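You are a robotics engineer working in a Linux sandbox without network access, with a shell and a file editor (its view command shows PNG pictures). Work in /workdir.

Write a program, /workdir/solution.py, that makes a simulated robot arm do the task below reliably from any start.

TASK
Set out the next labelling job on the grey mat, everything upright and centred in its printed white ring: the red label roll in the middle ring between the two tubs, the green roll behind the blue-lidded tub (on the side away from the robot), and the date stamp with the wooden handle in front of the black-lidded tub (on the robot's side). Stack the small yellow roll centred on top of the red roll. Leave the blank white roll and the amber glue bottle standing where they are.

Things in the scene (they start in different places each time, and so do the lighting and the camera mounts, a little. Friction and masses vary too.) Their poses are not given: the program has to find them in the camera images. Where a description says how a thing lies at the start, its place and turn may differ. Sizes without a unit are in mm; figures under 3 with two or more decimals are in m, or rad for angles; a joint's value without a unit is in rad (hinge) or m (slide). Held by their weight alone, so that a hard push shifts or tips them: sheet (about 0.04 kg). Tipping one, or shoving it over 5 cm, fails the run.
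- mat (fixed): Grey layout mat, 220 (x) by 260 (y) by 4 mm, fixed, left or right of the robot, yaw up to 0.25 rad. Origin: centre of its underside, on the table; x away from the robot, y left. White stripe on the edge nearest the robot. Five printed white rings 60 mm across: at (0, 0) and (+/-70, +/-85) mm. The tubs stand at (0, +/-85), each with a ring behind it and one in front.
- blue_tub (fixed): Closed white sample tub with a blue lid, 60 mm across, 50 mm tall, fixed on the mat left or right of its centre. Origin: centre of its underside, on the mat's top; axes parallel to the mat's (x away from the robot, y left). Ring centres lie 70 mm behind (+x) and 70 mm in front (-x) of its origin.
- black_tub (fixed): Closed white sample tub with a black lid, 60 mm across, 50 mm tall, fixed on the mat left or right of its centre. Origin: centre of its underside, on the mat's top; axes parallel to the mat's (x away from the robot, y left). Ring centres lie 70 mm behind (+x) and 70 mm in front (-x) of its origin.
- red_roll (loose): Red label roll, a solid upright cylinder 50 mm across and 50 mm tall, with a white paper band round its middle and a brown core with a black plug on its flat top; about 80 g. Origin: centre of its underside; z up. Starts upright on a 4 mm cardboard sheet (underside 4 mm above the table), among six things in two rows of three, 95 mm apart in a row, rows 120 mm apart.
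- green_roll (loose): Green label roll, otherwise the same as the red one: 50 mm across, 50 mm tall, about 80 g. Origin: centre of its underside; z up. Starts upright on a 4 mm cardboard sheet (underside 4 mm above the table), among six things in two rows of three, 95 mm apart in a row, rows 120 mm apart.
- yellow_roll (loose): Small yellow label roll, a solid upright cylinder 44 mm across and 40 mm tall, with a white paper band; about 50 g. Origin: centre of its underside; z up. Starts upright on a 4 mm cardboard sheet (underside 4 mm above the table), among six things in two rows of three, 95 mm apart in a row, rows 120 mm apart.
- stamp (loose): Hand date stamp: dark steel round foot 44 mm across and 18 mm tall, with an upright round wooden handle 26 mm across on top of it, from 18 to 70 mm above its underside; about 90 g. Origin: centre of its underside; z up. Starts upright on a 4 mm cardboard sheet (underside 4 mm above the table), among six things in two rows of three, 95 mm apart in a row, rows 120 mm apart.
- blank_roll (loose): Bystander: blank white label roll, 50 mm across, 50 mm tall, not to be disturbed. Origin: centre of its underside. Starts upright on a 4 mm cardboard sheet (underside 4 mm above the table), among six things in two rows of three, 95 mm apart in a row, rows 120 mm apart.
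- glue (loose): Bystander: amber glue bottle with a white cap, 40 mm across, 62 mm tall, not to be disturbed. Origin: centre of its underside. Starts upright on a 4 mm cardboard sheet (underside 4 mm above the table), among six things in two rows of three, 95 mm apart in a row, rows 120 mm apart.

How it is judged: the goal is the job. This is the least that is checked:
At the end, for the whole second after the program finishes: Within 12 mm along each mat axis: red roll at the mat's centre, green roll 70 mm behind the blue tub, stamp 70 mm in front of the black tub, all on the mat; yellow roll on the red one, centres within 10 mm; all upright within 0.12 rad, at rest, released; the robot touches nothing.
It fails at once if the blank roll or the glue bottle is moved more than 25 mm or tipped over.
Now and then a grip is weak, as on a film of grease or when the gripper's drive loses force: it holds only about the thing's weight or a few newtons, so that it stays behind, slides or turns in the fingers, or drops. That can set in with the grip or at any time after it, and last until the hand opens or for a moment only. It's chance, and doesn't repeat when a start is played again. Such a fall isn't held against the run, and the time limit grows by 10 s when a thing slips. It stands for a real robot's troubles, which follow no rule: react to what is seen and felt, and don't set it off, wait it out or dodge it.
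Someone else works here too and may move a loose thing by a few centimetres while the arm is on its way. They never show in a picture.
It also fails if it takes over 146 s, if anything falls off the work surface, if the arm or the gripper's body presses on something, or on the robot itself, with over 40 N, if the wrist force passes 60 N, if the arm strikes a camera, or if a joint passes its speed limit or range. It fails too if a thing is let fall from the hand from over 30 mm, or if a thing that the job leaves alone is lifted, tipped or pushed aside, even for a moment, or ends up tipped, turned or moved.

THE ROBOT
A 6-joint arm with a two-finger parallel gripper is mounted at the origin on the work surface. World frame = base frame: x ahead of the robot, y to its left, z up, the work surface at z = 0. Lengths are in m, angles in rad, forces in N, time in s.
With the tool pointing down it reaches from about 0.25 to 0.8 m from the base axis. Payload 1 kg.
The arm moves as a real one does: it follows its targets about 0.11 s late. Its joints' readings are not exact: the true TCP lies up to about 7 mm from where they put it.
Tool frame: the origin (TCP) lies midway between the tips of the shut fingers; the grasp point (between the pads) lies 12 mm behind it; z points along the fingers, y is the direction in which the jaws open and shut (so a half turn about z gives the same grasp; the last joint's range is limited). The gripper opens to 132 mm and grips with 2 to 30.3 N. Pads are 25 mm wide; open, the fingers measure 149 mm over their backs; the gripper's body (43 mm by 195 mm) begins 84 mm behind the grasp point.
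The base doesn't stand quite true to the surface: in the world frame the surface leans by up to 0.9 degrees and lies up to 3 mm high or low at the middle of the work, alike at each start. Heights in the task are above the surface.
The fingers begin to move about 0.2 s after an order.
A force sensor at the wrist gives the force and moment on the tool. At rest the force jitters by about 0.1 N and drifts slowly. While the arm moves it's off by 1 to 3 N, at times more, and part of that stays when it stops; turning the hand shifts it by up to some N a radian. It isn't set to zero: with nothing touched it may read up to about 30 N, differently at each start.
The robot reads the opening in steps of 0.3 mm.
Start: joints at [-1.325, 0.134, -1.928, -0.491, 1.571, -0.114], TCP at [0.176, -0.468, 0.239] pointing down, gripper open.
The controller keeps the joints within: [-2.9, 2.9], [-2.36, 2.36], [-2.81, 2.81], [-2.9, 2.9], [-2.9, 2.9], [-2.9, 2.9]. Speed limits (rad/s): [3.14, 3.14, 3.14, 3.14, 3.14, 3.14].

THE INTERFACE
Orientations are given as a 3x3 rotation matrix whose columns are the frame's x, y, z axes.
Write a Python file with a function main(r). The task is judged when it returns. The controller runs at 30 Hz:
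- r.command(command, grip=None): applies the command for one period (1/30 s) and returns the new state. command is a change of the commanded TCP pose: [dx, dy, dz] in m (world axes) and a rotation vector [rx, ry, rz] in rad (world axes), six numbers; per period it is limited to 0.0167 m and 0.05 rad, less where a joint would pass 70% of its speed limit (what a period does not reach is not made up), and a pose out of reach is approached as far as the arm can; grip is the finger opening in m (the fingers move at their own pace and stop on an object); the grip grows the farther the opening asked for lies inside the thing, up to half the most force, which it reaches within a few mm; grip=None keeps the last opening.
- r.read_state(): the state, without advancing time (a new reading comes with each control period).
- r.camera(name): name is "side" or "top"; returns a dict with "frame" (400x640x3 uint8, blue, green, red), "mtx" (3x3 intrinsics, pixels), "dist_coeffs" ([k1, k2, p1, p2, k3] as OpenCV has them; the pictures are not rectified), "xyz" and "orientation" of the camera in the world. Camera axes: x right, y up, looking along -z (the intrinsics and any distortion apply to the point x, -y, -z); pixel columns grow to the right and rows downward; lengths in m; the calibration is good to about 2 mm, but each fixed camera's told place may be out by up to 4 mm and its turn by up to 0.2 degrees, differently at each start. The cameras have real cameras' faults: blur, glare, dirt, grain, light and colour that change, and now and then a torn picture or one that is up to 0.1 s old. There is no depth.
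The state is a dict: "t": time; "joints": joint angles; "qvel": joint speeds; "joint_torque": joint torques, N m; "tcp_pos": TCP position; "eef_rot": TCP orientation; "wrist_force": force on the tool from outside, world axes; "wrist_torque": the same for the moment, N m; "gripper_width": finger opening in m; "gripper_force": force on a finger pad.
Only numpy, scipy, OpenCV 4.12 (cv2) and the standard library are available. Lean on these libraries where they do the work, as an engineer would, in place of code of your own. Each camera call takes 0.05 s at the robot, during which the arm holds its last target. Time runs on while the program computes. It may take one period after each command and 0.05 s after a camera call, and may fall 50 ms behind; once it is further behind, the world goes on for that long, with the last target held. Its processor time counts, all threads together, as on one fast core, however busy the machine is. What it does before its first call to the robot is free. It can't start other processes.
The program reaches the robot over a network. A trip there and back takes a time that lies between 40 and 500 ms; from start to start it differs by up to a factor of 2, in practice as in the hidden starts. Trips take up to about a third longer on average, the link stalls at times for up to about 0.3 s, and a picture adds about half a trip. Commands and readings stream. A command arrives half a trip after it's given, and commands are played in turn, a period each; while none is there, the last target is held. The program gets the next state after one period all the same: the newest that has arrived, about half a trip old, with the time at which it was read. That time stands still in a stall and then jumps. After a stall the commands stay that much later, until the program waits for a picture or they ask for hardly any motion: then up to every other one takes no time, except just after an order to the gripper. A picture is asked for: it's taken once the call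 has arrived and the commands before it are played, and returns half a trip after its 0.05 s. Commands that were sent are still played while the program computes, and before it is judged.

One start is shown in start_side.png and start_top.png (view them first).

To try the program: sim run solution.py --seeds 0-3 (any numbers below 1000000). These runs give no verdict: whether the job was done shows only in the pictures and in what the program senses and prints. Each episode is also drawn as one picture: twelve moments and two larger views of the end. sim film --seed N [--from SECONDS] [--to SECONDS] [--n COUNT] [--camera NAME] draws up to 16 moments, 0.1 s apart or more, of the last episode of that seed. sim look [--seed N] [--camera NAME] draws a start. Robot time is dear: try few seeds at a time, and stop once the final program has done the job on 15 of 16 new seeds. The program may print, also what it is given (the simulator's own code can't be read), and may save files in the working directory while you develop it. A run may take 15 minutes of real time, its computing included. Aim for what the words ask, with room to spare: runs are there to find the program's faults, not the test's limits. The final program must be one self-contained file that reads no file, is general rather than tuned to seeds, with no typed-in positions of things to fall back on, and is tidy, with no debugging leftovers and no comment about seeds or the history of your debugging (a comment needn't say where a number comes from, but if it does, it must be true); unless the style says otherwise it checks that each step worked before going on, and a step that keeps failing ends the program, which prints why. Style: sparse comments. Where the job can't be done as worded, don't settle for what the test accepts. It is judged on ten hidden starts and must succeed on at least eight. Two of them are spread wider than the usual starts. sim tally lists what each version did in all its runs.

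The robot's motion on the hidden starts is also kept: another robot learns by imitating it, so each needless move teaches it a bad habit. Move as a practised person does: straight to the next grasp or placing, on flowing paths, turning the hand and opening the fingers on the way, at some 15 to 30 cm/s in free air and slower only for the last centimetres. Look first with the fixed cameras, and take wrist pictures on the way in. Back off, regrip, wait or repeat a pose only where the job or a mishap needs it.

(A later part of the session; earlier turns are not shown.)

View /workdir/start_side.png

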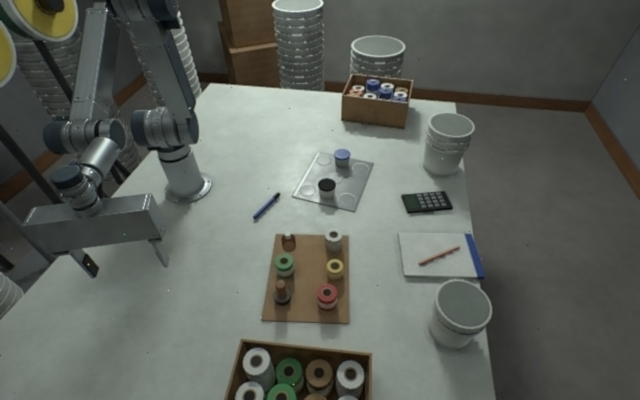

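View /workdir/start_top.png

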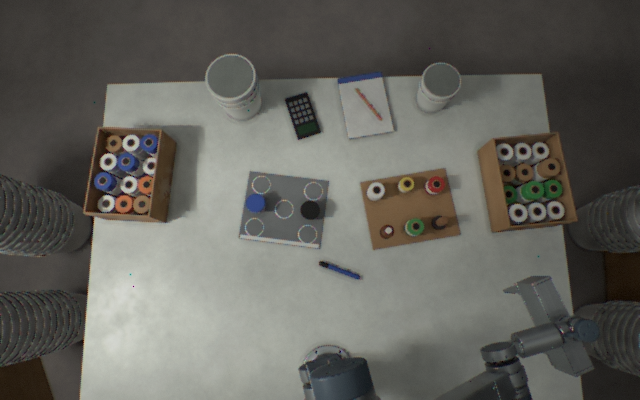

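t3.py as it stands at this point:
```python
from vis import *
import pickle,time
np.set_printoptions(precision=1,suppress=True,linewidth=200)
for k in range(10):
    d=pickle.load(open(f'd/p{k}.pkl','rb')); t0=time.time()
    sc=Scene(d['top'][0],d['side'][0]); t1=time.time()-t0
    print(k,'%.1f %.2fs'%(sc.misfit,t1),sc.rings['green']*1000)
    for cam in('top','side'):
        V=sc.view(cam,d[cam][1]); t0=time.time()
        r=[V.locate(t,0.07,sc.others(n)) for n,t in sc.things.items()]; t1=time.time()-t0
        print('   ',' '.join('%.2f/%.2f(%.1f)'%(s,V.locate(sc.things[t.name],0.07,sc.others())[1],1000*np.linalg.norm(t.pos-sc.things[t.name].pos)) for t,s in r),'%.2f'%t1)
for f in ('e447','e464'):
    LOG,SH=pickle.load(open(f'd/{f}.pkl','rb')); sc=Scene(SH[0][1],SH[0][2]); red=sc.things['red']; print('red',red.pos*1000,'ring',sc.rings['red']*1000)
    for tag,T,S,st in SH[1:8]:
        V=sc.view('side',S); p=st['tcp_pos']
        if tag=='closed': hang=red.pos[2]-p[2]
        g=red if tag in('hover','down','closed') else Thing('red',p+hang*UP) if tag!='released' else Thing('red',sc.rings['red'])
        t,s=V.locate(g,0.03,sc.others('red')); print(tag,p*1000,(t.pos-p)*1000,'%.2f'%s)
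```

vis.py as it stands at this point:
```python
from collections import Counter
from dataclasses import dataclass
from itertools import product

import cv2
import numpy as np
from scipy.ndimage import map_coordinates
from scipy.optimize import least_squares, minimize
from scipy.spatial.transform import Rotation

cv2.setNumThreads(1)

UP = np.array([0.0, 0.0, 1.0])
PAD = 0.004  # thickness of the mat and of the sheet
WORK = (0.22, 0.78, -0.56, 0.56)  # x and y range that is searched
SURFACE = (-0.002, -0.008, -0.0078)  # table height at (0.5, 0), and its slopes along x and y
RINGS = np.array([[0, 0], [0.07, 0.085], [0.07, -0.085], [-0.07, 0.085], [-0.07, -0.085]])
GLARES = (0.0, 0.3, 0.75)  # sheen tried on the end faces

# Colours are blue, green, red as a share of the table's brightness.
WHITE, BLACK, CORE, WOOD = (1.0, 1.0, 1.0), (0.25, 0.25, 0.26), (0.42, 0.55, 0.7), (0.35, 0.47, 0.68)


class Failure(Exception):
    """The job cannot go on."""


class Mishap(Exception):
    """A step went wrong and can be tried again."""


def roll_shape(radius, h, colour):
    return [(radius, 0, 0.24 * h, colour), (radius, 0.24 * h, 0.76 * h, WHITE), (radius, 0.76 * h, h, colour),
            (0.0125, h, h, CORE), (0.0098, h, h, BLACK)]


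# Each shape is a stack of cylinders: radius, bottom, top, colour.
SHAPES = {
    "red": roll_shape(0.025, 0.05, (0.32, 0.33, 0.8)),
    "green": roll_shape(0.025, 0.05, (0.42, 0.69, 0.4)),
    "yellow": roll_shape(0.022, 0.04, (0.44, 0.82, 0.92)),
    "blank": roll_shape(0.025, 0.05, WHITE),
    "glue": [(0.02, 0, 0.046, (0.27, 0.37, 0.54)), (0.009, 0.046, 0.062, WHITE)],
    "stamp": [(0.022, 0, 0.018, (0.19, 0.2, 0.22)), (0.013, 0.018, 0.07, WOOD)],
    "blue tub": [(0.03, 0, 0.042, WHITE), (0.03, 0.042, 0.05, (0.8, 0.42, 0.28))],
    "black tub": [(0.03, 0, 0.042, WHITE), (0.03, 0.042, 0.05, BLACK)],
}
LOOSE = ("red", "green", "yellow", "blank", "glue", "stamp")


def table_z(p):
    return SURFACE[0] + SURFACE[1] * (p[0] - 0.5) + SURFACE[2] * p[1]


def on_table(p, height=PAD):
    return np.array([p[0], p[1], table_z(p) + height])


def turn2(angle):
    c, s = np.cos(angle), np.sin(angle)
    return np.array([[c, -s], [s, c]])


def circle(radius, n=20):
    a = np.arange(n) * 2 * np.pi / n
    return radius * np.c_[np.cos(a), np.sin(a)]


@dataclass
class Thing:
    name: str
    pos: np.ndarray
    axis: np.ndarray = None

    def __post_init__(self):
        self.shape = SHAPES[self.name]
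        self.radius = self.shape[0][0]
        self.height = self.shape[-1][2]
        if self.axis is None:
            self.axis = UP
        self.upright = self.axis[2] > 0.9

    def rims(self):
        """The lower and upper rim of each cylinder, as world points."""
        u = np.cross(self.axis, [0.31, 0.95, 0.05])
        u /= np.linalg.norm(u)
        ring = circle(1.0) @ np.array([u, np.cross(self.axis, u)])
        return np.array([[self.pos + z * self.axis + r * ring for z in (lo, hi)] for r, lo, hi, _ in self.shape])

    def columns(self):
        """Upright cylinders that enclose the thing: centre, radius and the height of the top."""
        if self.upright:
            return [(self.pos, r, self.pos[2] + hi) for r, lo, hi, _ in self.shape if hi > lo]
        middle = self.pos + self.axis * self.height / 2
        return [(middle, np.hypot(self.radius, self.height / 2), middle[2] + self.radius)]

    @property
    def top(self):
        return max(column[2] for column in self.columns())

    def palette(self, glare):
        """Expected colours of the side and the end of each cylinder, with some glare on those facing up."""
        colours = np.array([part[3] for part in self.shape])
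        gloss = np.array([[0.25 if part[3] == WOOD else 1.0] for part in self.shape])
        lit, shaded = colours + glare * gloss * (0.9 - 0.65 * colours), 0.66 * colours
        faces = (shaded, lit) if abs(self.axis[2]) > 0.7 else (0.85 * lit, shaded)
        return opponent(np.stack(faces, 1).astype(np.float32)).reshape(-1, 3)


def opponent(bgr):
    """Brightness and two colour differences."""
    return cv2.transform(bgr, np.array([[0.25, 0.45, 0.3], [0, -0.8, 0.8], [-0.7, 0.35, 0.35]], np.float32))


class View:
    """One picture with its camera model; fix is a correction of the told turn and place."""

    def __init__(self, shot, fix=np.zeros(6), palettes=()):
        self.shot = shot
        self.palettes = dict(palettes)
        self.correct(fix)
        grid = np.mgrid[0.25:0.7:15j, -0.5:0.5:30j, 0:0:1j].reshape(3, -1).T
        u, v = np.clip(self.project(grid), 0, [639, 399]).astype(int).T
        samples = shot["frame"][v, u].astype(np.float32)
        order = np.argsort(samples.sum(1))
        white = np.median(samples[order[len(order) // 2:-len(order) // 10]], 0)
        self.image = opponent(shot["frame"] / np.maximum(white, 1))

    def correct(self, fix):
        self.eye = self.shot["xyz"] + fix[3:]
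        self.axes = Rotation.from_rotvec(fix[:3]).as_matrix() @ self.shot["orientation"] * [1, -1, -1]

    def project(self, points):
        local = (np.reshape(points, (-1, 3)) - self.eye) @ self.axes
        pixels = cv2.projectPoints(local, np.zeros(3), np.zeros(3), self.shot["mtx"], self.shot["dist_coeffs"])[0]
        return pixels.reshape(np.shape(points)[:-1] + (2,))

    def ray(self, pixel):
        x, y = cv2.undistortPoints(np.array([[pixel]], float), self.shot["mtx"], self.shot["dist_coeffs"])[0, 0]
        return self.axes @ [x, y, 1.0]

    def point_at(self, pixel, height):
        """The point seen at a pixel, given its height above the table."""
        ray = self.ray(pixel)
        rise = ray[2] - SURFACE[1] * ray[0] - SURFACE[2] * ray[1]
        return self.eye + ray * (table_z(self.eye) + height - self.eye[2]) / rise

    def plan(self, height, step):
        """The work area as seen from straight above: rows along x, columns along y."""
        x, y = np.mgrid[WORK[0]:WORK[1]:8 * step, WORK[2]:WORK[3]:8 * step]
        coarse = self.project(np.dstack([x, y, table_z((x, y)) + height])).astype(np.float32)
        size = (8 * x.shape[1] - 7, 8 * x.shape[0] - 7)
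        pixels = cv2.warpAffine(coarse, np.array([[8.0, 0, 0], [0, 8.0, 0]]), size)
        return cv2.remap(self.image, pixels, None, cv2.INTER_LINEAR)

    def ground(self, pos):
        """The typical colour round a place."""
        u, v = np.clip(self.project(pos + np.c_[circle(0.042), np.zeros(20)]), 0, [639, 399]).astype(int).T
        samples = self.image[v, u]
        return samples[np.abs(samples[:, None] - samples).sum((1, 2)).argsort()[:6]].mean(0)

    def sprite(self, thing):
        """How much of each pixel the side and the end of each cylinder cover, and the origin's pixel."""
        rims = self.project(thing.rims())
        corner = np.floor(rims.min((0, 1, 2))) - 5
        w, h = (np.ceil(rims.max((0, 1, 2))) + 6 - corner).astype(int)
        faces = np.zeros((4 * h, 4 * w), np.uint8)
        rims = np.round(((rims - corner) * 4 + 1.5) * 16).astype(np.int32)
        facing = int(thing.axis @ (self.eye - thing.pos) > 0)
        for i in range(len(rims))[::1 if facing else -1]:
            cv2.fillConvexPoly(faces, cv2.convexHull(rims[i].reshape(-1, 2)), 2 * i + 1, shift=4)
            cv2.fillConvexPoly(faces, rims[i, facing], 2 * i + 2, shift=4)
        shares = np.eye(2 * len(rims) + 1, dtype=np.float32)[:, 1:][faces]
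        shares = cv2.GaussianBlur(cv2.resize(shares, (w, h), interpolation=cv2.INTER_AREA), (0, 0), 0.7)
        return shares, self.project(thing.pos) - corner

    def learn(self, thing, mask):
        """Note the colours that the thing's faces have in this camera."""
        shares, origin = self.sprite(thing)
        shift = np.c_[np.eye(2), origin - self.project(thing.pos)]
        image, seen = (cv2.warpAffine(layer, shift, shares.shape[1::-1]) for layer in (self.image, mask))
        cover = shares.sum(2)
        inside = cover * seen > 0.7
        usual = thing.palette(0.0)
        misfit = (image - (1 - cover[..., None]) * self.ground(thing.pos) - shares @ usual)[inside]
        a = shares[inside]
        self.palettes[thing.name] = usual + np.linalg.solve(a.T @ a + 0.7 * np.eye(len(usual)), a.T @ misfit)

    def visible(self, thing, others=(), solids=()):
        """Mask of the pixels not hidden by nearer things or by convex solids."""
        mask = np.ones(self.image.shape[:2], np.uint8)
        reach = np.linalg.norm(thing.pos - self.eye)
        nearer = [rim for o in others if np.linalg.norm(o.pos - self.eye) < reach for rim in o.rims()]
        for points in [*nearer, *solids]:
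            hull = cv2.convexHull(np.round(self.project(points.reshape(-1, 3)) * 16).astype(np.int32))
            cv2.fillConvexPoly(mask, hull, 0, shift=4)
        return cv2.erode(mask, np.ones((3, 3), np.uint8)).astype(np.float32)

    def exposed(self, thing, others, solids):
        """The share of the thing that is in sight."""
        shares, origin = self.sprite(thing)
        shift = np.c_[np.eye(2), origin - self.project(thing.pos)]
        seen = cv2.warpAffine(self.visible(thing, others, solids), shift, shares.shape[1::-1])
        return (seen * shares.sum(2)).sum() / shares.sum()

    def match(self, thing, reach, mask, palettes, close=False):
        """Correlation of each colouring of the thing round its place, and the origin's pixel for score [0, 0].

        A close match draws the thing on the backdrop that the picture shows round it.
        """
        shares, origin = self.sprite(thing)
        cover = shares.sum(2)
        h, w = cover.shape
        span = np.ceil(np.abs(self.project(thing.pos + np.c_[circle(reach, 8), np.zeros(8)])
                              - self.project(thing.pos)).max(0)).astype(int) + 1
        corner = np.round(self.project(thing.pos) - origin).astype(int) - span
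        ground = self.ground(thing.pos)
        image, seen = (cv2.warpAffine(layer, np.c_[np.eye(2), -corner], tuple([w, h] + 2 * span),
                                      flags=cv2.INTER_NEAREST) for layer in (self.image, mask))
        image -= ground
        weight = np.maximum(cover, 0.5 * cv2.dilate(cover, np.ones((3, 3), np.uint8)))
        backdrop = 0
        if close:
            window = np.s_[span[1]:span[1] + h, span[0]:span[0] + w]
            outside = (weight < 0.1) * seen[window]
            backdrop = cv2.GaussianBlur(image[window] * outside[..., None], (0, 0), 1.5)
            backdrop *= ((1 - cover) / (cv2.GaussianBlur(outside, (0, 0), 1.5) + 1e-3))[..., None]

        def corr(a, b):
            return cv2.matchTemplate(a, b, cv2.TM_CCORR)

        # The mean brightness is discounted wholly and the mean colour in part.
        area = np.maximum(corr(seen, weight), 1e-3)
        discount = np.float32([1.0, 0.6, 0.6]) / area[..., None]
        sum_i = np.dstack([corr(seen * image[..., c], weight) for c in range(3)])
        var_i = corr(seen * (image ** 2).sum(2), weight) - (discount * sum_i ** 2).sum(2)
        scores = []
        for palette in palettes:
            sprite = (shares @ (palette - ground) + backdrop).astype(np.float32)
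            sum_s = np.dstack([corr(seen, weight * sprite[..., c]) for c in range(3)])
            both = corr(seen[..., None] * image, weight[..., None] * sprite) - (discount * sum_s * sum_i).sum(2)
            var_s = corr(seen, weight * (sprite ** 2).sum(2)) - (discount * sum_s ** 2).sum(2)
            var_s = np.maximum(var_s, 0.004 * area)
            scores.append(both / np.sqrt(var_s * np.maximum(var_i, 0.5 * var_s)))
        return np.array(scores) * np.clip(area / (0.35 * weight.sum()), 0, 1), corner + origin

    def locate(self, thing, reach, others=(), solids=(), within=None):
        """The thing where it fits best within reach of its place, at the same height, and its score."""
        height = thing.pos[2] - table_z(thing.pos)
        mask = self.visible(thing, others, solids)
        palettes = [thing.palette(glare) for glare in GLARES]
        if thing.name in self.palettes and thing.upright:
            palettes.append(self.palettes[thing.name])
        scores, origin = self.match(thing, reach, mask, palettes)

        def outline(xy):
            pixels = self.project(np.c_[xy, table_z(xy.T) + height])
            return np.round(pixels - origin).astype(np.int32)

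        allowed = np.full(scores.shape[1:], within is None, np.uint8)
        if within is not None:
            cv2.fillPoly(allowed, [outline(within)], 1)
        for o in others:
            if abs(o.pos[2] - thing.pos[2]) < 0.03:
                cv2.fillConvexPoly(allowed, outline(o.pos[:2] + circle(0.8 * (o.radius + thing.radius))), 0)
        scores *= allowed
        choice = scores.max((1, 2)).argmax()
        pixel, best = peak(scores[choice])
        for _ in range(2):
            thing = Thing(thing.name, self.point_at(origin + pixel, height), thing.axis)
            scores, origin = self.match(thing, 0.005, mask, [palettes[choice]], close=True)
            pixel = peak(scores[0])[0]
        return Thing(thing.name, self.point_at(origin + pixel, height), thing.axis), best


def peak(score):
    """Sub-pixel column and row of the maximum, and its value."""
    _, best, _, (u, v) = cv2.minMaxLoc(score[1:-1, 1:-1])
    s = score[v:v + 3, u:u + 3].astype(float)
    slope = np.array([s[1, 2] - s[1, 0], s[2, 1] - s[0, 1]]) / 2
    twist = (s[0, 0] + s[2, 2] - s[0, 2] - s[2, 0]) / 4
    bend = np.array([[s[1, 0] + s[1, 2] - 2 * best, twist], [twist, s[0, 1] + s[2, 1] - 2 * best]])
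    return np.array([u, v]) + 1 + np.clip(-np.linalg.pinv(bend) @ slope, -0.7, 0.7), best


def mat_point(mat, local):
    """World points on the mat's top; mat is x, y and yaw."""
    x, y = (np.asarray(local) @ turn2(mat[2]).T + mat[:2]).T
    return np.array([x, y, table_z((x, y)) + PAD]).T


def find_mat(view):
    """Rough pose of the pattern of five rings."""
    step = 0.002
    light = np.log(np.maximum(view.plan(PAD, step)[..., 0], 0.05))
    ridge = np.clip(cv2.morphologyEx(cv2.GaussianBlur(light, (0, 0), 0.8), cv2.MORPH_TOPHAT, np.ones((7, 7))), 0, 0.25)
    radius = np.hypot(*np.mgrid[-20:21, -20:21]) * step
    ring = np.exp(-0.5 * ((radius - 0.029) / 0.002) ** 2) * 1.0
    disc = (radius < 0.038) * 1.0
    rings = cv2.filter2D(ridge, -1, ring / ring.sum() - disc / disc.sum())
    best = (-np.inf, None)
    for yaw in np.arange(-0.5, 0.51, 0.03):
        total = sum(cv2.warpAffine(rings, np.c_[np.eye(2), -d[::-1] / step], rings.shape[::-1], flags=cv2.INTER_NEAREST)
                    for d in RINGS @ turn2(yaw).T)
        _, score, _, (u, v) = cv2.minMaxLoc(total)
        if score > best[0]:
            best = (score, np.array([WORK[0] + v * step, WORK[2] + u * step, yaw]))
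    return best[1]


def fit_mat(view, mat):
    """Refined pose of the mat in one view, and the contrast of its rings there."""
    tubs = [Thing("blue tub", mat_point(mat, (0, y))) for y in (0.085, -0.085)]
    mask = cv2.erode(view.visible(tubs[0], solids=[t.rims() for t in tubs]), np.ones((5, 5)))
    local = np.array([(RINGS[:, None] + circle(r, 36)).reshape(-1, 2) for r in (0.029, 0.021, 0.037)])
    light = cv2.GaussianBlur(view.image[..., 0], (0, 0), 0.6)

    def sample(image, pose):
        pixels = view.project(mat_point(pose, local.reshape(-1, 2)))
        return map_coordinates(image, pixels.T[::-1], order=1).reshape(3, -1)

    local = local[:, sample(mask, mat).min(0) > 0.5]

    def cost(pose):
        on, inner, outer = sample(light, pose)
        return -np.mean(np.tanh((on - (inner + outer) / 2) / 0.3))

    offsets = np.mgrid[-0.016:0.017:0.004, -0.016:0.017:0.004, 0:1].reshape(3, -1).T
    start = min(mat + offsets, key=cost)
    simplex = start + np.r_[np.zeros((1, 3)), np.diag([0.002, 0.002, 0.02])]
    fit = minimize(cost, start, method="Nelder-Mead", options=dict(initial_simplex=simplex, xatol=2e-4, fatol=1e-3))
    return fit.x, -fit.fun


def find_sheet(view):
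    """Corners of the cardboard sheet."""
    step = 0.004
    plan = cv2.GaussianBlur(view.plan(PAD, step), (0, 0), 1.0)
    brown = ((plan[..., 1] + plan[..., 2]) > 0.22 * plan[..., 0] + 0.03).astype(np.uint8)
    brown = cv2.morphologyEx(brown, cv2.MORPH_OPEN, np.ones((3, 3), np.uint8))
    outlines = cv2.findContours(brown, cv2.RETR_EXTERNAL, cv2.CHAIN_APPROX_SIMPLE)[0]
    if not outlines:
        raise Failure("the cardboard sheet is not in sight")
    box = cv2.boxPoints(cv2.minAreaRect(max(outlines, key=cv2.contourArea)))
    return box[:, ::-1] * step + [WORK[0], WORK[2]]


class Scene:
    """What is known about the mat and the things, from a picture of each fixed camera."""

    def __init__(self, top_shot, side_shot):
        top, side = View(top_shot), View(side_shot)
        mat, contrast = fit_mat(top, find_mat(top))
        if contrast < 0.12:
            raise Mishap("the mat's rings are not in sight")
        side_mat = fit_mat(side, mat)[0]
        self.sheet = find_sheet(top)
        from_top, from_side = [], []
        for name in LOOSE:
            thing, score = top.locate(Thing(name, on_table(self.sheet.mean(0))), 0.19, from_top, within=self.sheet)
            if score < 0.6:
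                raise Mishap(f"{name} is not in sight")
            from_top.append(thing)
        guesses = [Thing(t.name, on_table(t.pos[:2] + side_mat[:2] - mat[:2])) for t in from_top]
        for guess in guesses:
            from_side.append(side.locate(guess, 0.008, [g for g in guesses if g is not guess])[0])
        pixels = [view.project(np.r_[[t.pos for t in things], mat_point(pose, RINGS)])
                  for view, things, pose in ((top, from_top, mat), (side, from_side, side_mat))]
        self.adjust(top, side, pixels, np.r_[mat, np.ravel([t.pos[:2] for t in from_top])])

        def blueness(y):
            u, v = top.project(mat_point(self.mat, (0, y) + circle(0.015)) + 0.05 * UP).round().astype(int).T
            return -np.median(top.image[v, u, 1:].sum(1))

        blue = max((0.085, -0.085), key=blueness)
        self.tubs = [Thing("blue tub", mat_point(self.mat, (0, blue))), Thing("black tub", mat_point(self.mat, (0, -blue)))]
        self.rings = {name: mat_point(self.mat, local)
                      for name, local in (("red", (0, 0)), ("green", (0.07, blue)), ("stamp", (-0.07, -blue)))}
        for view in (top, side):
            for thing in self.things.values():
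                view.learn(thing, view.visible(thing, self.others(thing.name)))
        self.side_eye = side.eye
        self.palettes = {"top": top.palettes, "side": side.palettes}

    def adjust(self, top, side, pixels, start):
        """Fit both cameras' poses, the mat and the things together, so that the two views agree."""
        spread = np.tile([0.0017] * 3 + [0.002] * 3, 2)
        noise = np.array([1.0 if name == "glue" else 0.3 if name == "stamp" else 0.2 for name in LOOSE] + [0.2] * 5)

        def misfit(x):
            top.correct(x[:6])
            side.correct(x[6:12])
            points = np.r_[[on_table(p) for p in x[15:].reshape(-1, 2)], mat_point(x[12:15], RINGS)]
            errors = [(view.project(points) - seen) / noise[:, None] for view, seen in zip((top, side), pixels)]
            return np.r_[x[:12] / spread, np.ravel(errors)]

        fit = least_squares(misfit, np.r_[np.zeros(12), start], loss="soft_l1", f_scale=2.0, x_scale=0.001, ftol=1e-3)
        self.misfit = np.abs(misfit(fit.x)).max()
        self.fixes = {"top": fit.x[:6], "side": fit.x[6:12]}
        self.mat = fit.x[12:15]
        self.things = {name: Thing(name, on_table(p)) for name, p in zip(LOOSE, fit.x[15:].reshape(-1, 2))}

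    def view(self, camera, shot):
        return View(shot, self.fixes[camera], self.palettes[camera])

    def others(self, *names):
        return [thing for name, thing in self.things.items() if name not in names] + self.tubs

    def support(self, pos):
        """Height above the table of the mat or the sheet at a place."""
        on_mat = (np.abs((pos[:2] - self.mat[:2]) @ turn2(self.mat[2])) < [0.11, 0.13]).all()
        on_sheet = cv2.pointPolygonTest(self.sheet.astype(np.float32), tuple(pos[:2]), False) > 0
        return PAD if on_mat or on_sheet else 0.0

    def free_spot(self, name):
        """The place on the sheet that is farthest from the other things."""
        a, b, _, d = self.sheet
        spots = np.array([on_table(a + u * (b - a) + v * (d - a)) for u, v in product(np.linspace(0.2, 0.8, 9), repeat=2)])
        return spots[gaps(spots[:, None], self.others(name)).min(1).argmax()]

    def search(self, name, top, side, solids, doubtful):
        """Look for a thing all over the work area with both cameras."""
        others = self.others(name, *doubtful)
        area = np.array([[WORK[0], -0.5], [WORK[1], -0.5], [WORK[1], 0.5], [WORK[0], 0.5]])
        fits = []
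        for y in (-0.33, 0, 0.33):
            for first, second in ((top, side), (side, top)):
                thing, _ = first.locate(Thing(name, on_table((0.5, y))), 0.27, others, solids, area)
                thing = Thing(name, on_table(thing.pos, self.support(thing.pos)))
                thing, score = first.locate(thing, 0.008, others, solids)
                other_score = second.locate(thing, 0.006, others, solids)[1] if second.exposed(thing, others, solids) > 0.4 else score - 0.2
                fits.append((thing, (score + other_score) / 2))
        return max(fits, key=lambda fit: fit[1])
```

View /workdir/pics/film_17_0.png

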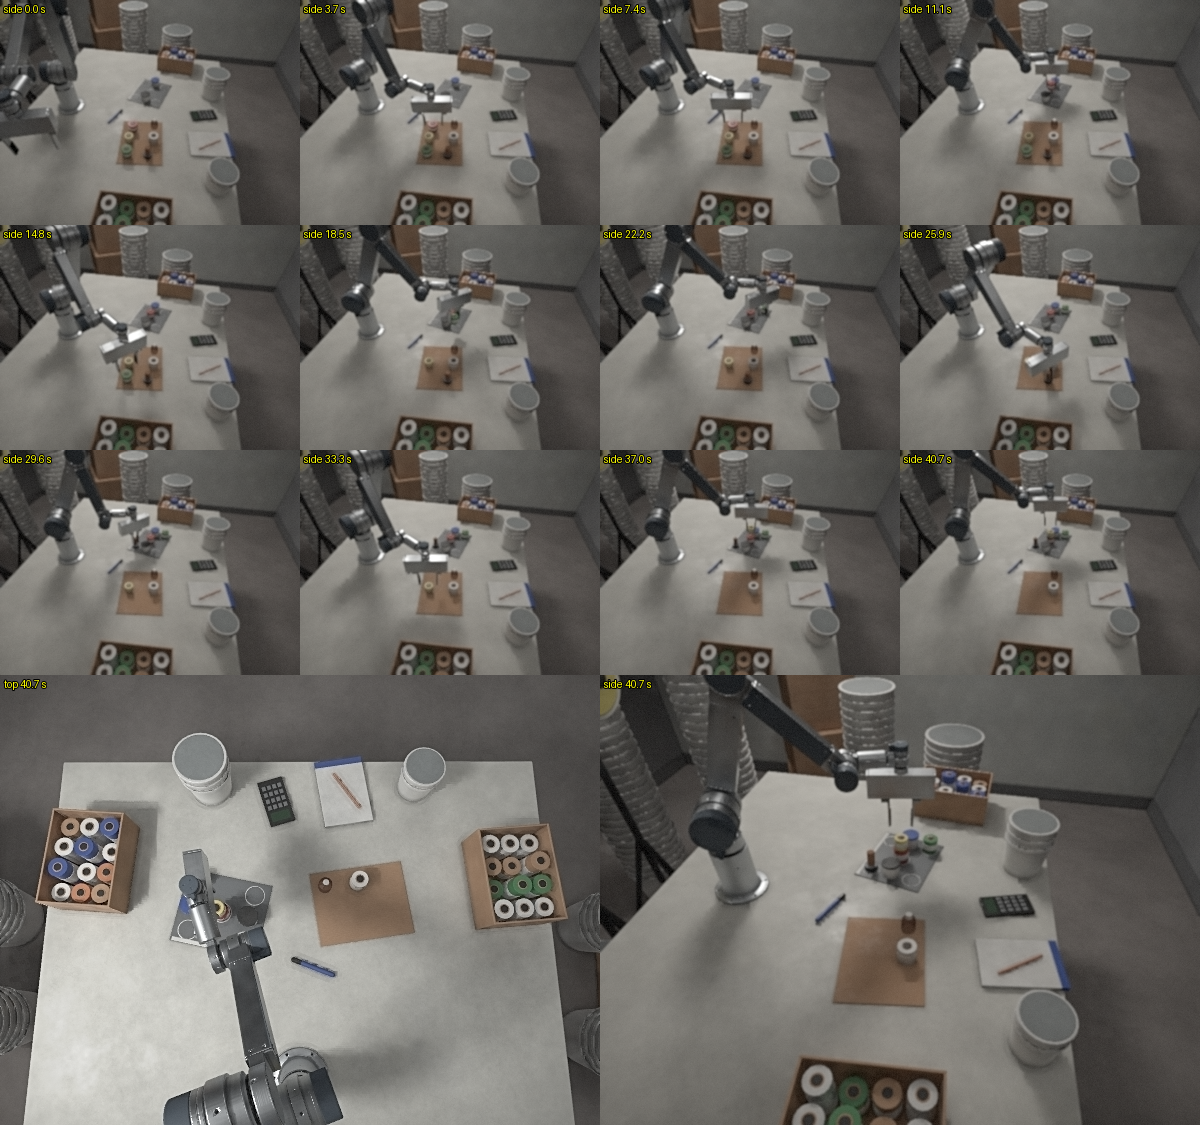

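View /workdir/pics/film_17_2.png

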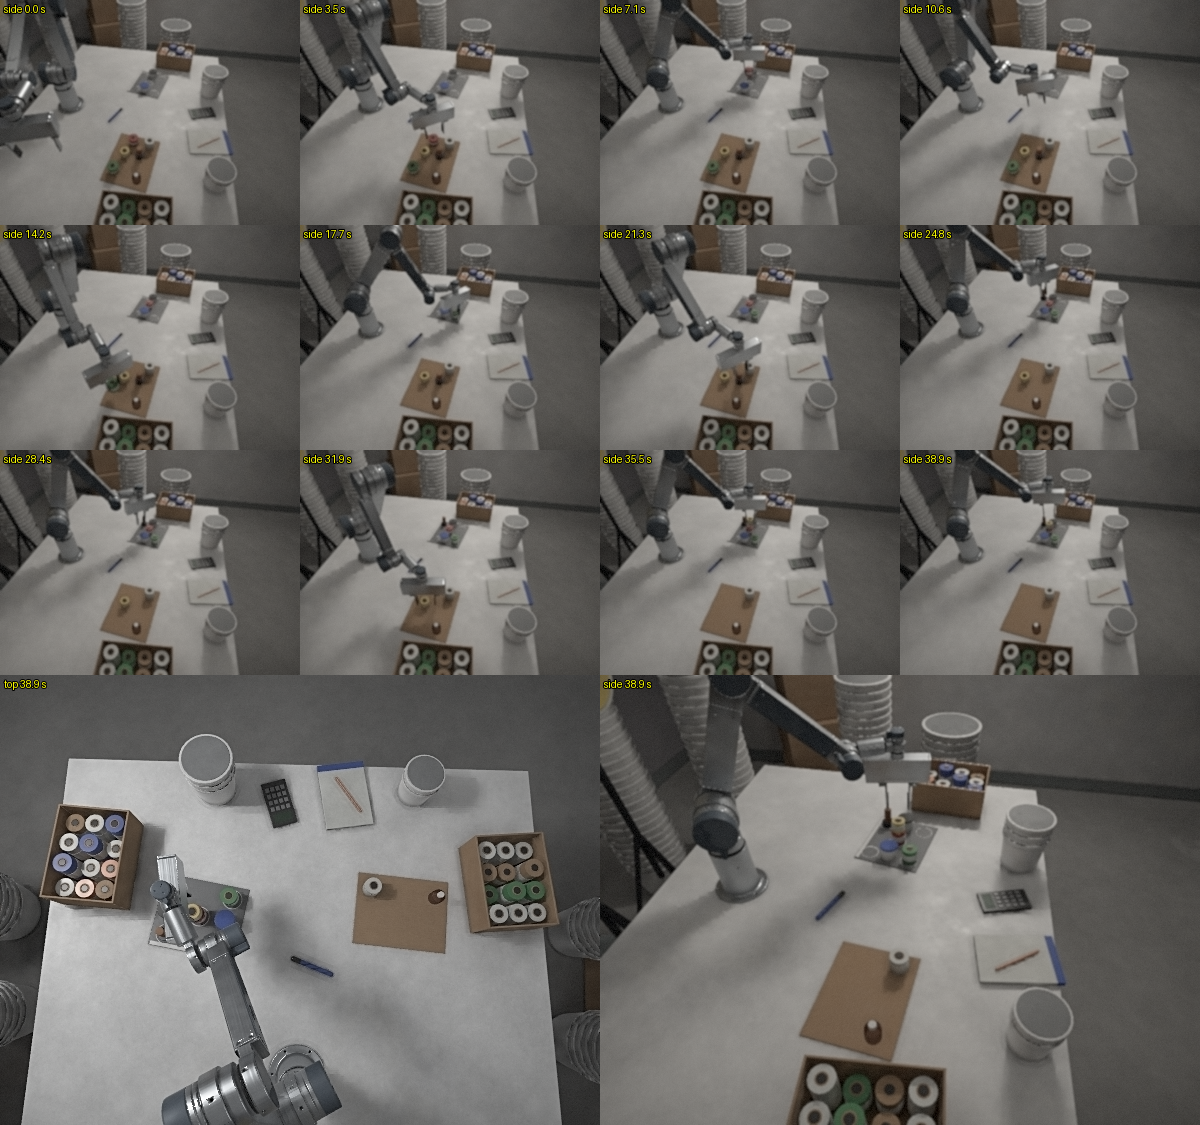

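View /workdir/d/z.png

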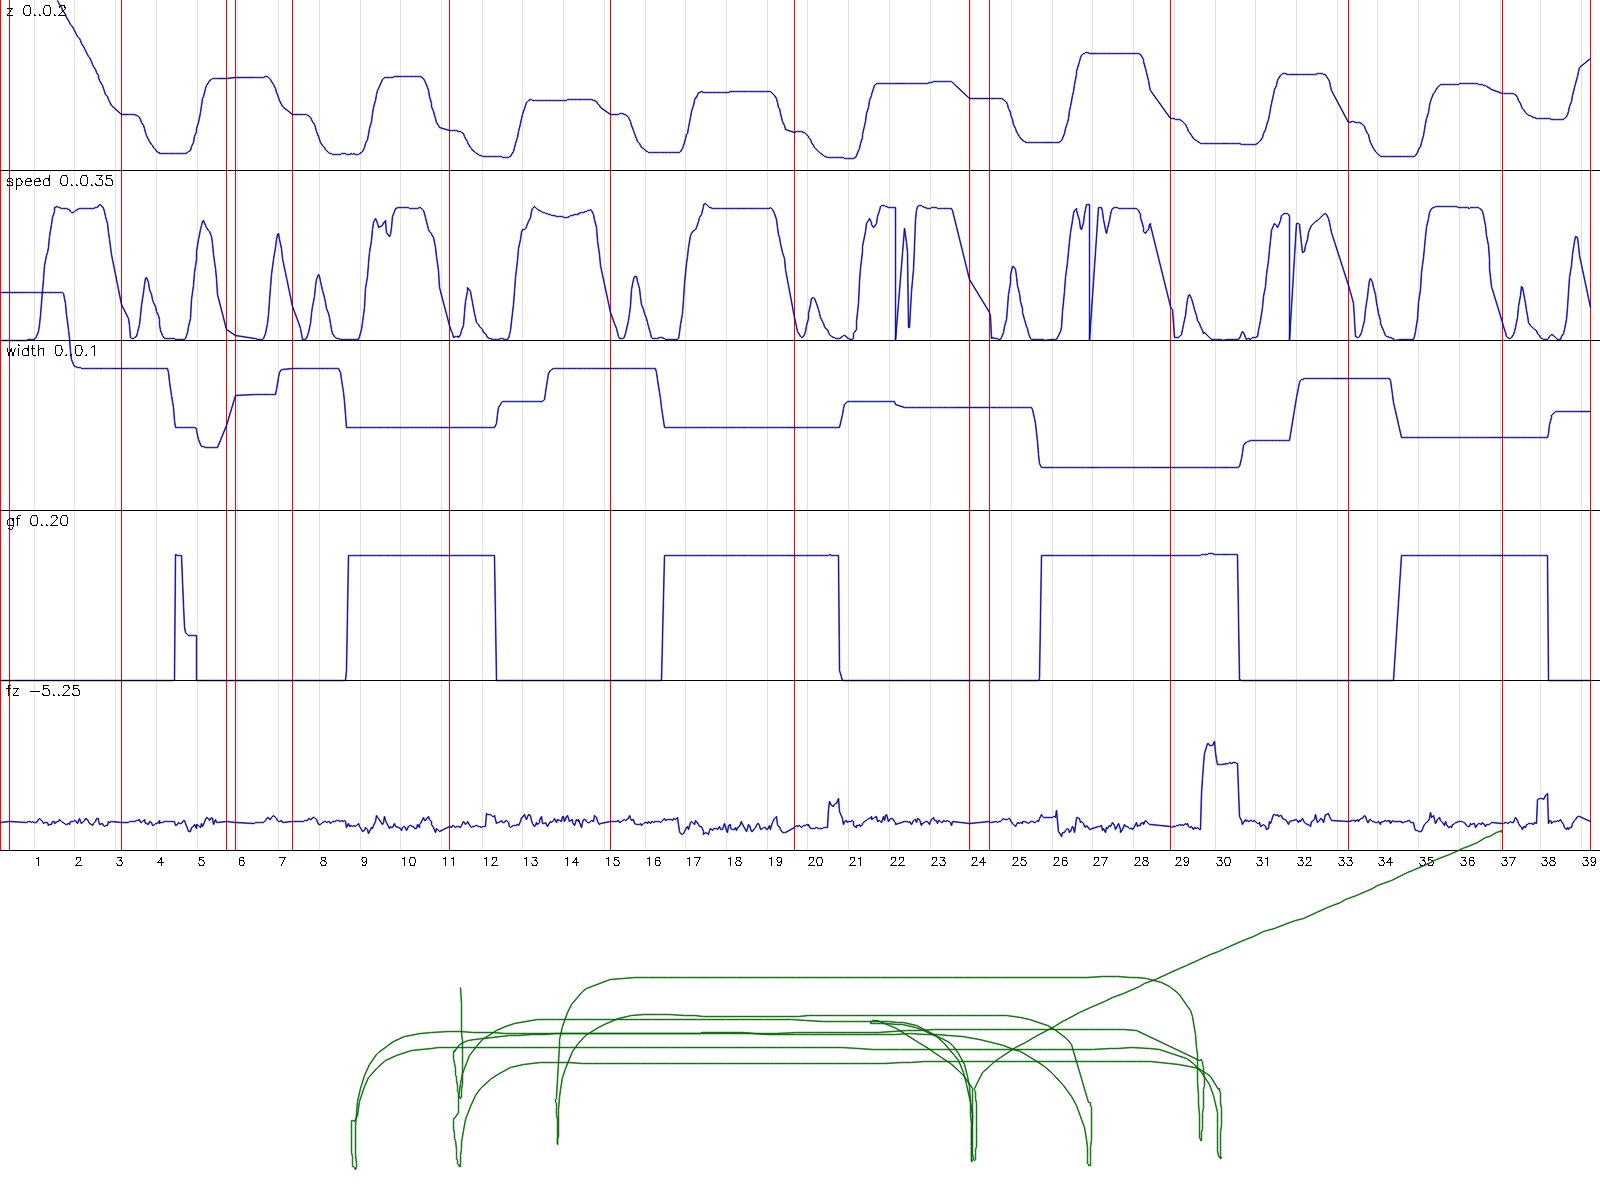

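```bash
cd /workdir; cat > replay.py <<'E'
import sys,lg,numpy as np,cv2
src=open('vis.py').read()+open('arm.py').read()+open('job.py').read()
def DBG(s): pass
exec(src)
np.set_printoptions(precision=1,suppress=True,linewidth=200)
class Fake:
    def __init__(s,st): s.st=st
    def read_state(s): return s.st
def tile(V,t,others,solids):
    c=V.project(t.pos+t.axis*t.height/2); M=np.c_[np.eye(2)*5,(np.array([19,21])-c)*5]
    im=cv2.warpAffine(V.shot['frame'],M,(190,210),flags=cv2.INTER_CUBIC); m=cv2.warpAffine(V.visible(t,others,solids),M,(190,210))
    im=cv2.convertScaleAbs(im,alpha=130/im.mean()*0.9)
    cv2.drawContours(im,cv2.findContours((m>.5).astype(np.uint8),cv2.RETR_LIST,cv2.CHAIN_APPROX_NONE)[0],-1,(255,0,255),1)
    for rim in (t.rims()[0,0],t.rims()[2 if len(t.shape)>2 else 1,1]):
        for p in (V.project(rim)-c+[19,21])*5: cv2.circle(im,tuple(np.round(p).astype(int)),1,(0,255,255),-1)
    return im
def cams(tag): return [e for e in lg.load(tag) if e[0]=='cam']
E
cat > t4.py <<'E'
from replay import *
rows=[]
for tag in sys.argv[1:]:
    C=cams(tag); sc=Scene(C[0][2],C[1][2]); row=[];row2=[];last=None
    for _,cam,shot,st in C[2:]:
        if cam!='side': continue
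        arm=Arm(Fake(st)); V=sc.view(cam,shot)
        if st['gripper_force']>1:
            w=st['gripper_width']; name='stamp' if w<.03 else 'yellow' if w<.047 else 'red' if apart(arm.tcp,sc.rings['red'])<.03 else 'green'
            t=Thing(name,arm.tcp-GRIPS[name][1]*UP); f,s=V.locate(t,.008,sc.others(name),arm.solids()); im=tile(V,f,sc.others(name),arm.solids())
            cv2.putText(im,'%.2f %s'%(s,(f.pos-t.pos)[:2]*1000),(2,12),0,.45,(255,255,0)); row.append(im)
            sc.things[name]=Thing(name,sc.rings.get(name,sc.rings['red']+.05*UP)); last=name
        elif last:
            t=sc.things[last]; f,s=V.locate(t,.008,sc.others(last),arm.solids()); im=tile(V,f,sc.others(last),arm.solids())
            cv2.putText(im,'%.2f %s'%(s,(f.pos-t.pos)[:2]*1000),(2,12),0,.45,(255,255,0)); row.append(im); last=None
    rows.append(np.hstack((row+[row[0]*0]*8)[:8]))
cv2.imwrite('d/z.png',np.vstack(rows))
E
python3 t4.py 78077 28425 25275
```

View /workdir/d/z.png

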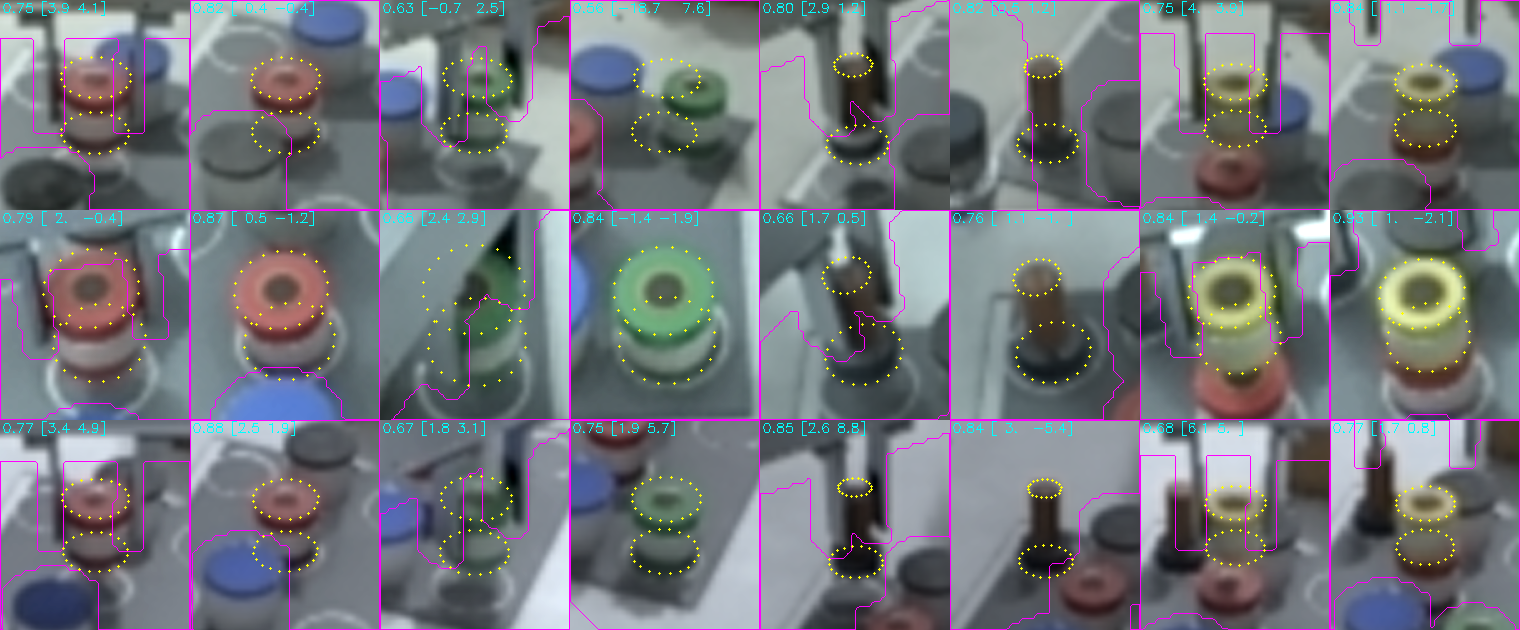

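```bash
cd /workdir; python3 - <<'E'
s=open('vis.py').read()
s=s.replace("GLARES = (0.0, 0.3, 0.75)  # sheen tried on the end faces","LIGHTS = ((0.0, 0.7), (0.0, 0.42), (0.3, 0.55), (0.75, 0.6))  # glare on faces turned up, light on the others")
s=s.replace("def palette(self, glare):","def palette(self, glare, light):").replace("0.66 * colours","light * colours")
s=s.replace("thing.palette(0.0)","thing.palette(0.1, 0.6)").replace("[thing.palette(glare) for glare in GLARES]","[thing.palette(*light) for light in LIGHTS]")
s=s.replace("        weight = np.maximum(cover, 0.5 * cv2.dilate(cover, np.ones((3, 3), np.uint8)))\n        backdrop = 0\n        if close:\n","        weight, backdrop = cover ** 2, 0\n        if close:\n            weight = np.maximum(cover, 0.5 * cv2.dilate(cover, np.ones((3, 3), np.uint8)))\n")
open('vis2.py','w').write(s)
s=s.replace("weight, backdrop = cover ** 2, 0\n        if close:\n            weight = np.maximum(cover, 0.5 * cv2.dilate(cover, np.ones((3, 3), np.uint8)))\n","weight, backdrop = np.maximum(cover, 0.5 * cv2.dilate(cover, np.ones((3, 3), np.uint8))), 0\n        if close:\n")
open('vis1.py','w').write(s)
E
cp vis.py vis0.py
for v in 1 2; do cp vis$v.py vis.py; python3 t4.py 78077 28425 25275; cp d/z.png d/z$v.png; python3 t3.py | head -30 | grep -v "^[0-9]"; echo; done; python3 -c "
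import cv2,numpy as np
cv2.imwrite('d/z.png',np.vstack([cv2.imread(f'd/z{i}.png') for i in (1,2)]))"
```

View /workdir/d/z.png

```text
    0.93/0.40(0.3) 0.92/0.76(0.4) 0.92/0.43(0.5) 0.95/0.69(0.2) 0.95/0.74(0.7) 0.88/0.52(0.6) 0.12
    0.88/0.41(0.8) 0.91/0.47(0.8) 0.96/0.51(0.3) 0.89/0.61(0.1) 0.86/0.84(1.7) 0.82/0.55(0.5) 0.10
    0.93/0.38(0.4) 0.94/0.79(0.1) 0.94/0.43(0.3) 0.96/0.61(0.2) 0.95/0.65(0.3) 0.92/0.60(0.9) 0.12
    0.93/0.69(0.6) 0.92/0.57(0.1) 0.94/0.54(0.4) 0.98/0.41(0.5) 0.86/0.75(1.1) 0.90/0.50(0.6) 0.12
    0.90/0.42(0.1) 0.94/0.73(0.0) 0.94/0.41(0.4) 0.92/0.56(0.3) 0.94/0.66(0.5) 0.92/0.73(0.2) 0.11
    0.82/0.70(0.3) 0.94/0.60(0.0) 0.95/0.49(0.2) 0.93/0.71(0.1) 0.98/0.83(0.2) 0.92/0.62(1.3) 0.12
    0.93/0.29(0.1) 0.95/0.70(0.1) 0.93/0.58(0.4) 0.97/0.28(0.4) 0.96/0.73(0.8) 0.90/0.55(1.4) 0.11
    0.91/0.47(0.3) 0.84/0.72(0.5) 0.90/0.73(0.3) 0.96/0.57(1.0) 0.91/0.40(0.2) 0.92/0.61(0.9) 0.10
    0.91/0.43(0.6) 0.90/0.50(0.1) 0.94/0.50(0.6) 0.96/0.41(0.2) 0.96/0.68(0.3) 0.92/0.54(0.5) 0.11
    0.86/0.52(0.3) 0.85/0.61(0.1) 0.94/0.24(0.1) 0.86/0.71(0.3) 0.97/0.50(0.9) 0.87/0.72(0.7) 0.11
    0.92/0.55(0.3) 0.94/0.57(0.3) 0.90/0.50(0.2) 0.95/0.55(0.2) 0.95/0.35(0.9) 0.91/0.48(1.1) 0.12
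    0.87/0.44(1.3) 0.90/0.50(0.6) 0.89/0.40(0.4) 0.92/0.48(0.9) 0.89/0.67(0.5) 0.86/0.70(2.7) 0.09
    0.92/0.35(0.1) 0.91/0.30(0.2) 0.95/0.50(0.2) 0.92/0.58(0.1) 0.94/0.60(0.5) 0.91/0.51(1.0) 0.11
    0.76/0.64(0.5) 0.91/0.25(0.1) 0.81/0.65(0.5) 0.94/0.53(0.3) 0.97/0.52(0.5) 0.90/0.41(0.3) 0.12
    0.90/0.59(0.3) 0.93/0.62(0.5) 0.95/0.60(0.2) 0.97/0.31(0.4) 0.94/0.73(0.7) 0.87/0.54(0.8) 0.11
    0.93/0.45(0.2) 0.92/0.53(0.1) 0.91/0.31(0.4) 0.85/0.69(0.3) 0.86/0.82(1.3) 0.94/0.58(0.7) 0.13
    0.95/0.35(0.1) 0.94/0.67(0.3) 0.96/0.35(0.3) 0.97/0.63(0.1) 0.96/0.70(0.7) 0.92/0.51(0.3) 0.10
    0.87/0.59(0.3) 0.81/0.47(1.2) 0.82/0.42(0.6) 0.77/0.77(81.8) 0.92/0.54(0.4) 0.77/0.68(0.7) 0.09
    0.87/0.58(0.5) 0.92/0.74(0.3) 0.88/0.42(0.2) 0.95/0.47(0.1) 0.89/0.74(1.3) 0.88/0.44(0.3) 0.11
    0.82/0.65(1.6) 0.93/0.49(0.4) 0.94/0.29(0.3) 0.96/0.44(0.5) 0.94/0.52(0.8) 0.84/0.73(2.0) 0.11

    0.96/0.39(0.3) 0.94/0.84(0.4) 0.96/0.45(0.5) 0.96/0.76(0.3) 0.93/0.79(1.3) 0.91/0.58(0.7) 0.10
    0.93/0.45(0.9) 0.94/0.46(0.8) 0.97/0.52(0.3) 0.95/0.68(0.2) 0.89/0.89(53.0) 0.83/0.73(0.5) 0.08
    0.96/0.40(0.4) 0.96/0.86(0.1) 0.97/0.44(0.4) 0.97/0.66(0.2) 0.91/0.71(1.6) 0.94/0.67(0.9) 0.11
    0.97/0.72(0.6) 0.97/0.62(0.1) 0.97/0.55(0.4) 0.99/0.44(0.4) 0.89/0.79(20.7) 0.92/0.54(0.6) 0.10
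    0.92/0.46(0.1) 0.96/0.81(0.0) 0.96/0.47(0.3) 0.94/0.65(0.3) 0.95/0.71(0.5) 0.94/0.81(0.2) 0.11
    0.91/0.76(0.3) 0.97/0.64(0.0) 0.99/0.52(0.2) 0.98/0.77(0.1) 0.98/0.87(0.2) 0.93/0.68(1.3) 0.11
    0.96/0.26(0.2) 0.97/0.78(0.2) 0.96/0.62(0.3) 0.98/0.29(0.4) 0.96/0.79(0.9) 0.93/0.68(1.5) 0.10
    0.95/0.52(0.3) 0.92/0.76(0.5) 0.96/0.79(0.4) 0.97/0.65(1.0) 0.96/0.43(0.4) 0.93/0.73(0.8) 0.09
    0.94/0.48(0.4) 0.92/0.51(0.2) 0.96/0.61(0.7) 0.97/0.51(0.2) 0.96/0.74(0.4) 0.93/0.57(0.6) 0.10
    0.88/0.55(0.7) 0.87/0.65(0.2) 0.95/0.33(0.1) 0.90/0.82(0.8) 0.98/0.50(0.9) 0.91/0.78(0.8) 0.10
    0.95/0.58(0.4) 0.96/0.60(0.1) 0.95/0.52(0.3) 0.97/0.56(0.3) 0.95/0.39(0.9) 0.93/0.54(1.1) 0.10
    0.94/0.52(1.3) 0.96/0.51(0.5) 0.96/0.46(0.4) 0.98/0.51(1.0) 0.93/0.70(0.5) 0.89/0.77(2.7) 0.08
    0.93/0.36(0.1) 0.92/0.32(0.2) 0.96/0.59(0.3) 0.94/0.66(0.1) 0.95/0.67(0.6) 0.92/0.54(1.0) 0.10
    0.82/0.71(0.6) 0.94/0.27(0.2) 0.91/0.74(0.6) 0.95/0.56(0.3) 0.98/0.57(0.5) 0.92/0.46(0.3) 0.11
    0.94/0.65(0.3) 0.95/0.67(0.5) 0.97/0.66(0.2) 0.97/0.44(0.3) 0.95/0.80(0.7) 0.90/0.58(0.8) 0.09
    0.94/0.47(0.2) 0.93/0.60(0.1) 0.93/0.36(0.4) 0.90/0.77(0.3) 0.92/0.87(1.3) 0.94/0.66(0.7) 0.10
    0.97/0.42(0.1) 0.97/0.74(0.3) 0.97/0.41(0.4) 0.98/0.71(0.1) 0.96/0.76(0.6) 0.94/0.61(0.3) 0.10
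    0.89/0.64(0.4) 0.88/0.52(1.2) 0.84/0.47(0.8) 0.90/0.86(0.4) 0.94/0.61(0.5) 0.79/0.70(0.4) 0.08
    0.90/0.61(0.5) 0.95/0.81(0.3) 0.94/0.41(0.3) 0.97/0.54(0.2) 0.90/0.80(1.4) 0.89/0.60(0.5) 0.10
    0.88/0.70(1.7) 0.97/0.50(0.5) 0.97/0.32(0.2) 0.99/0.49(0.6) 0.98/0.67(0.8) 0.89/0.89(54.1) 0.08
```

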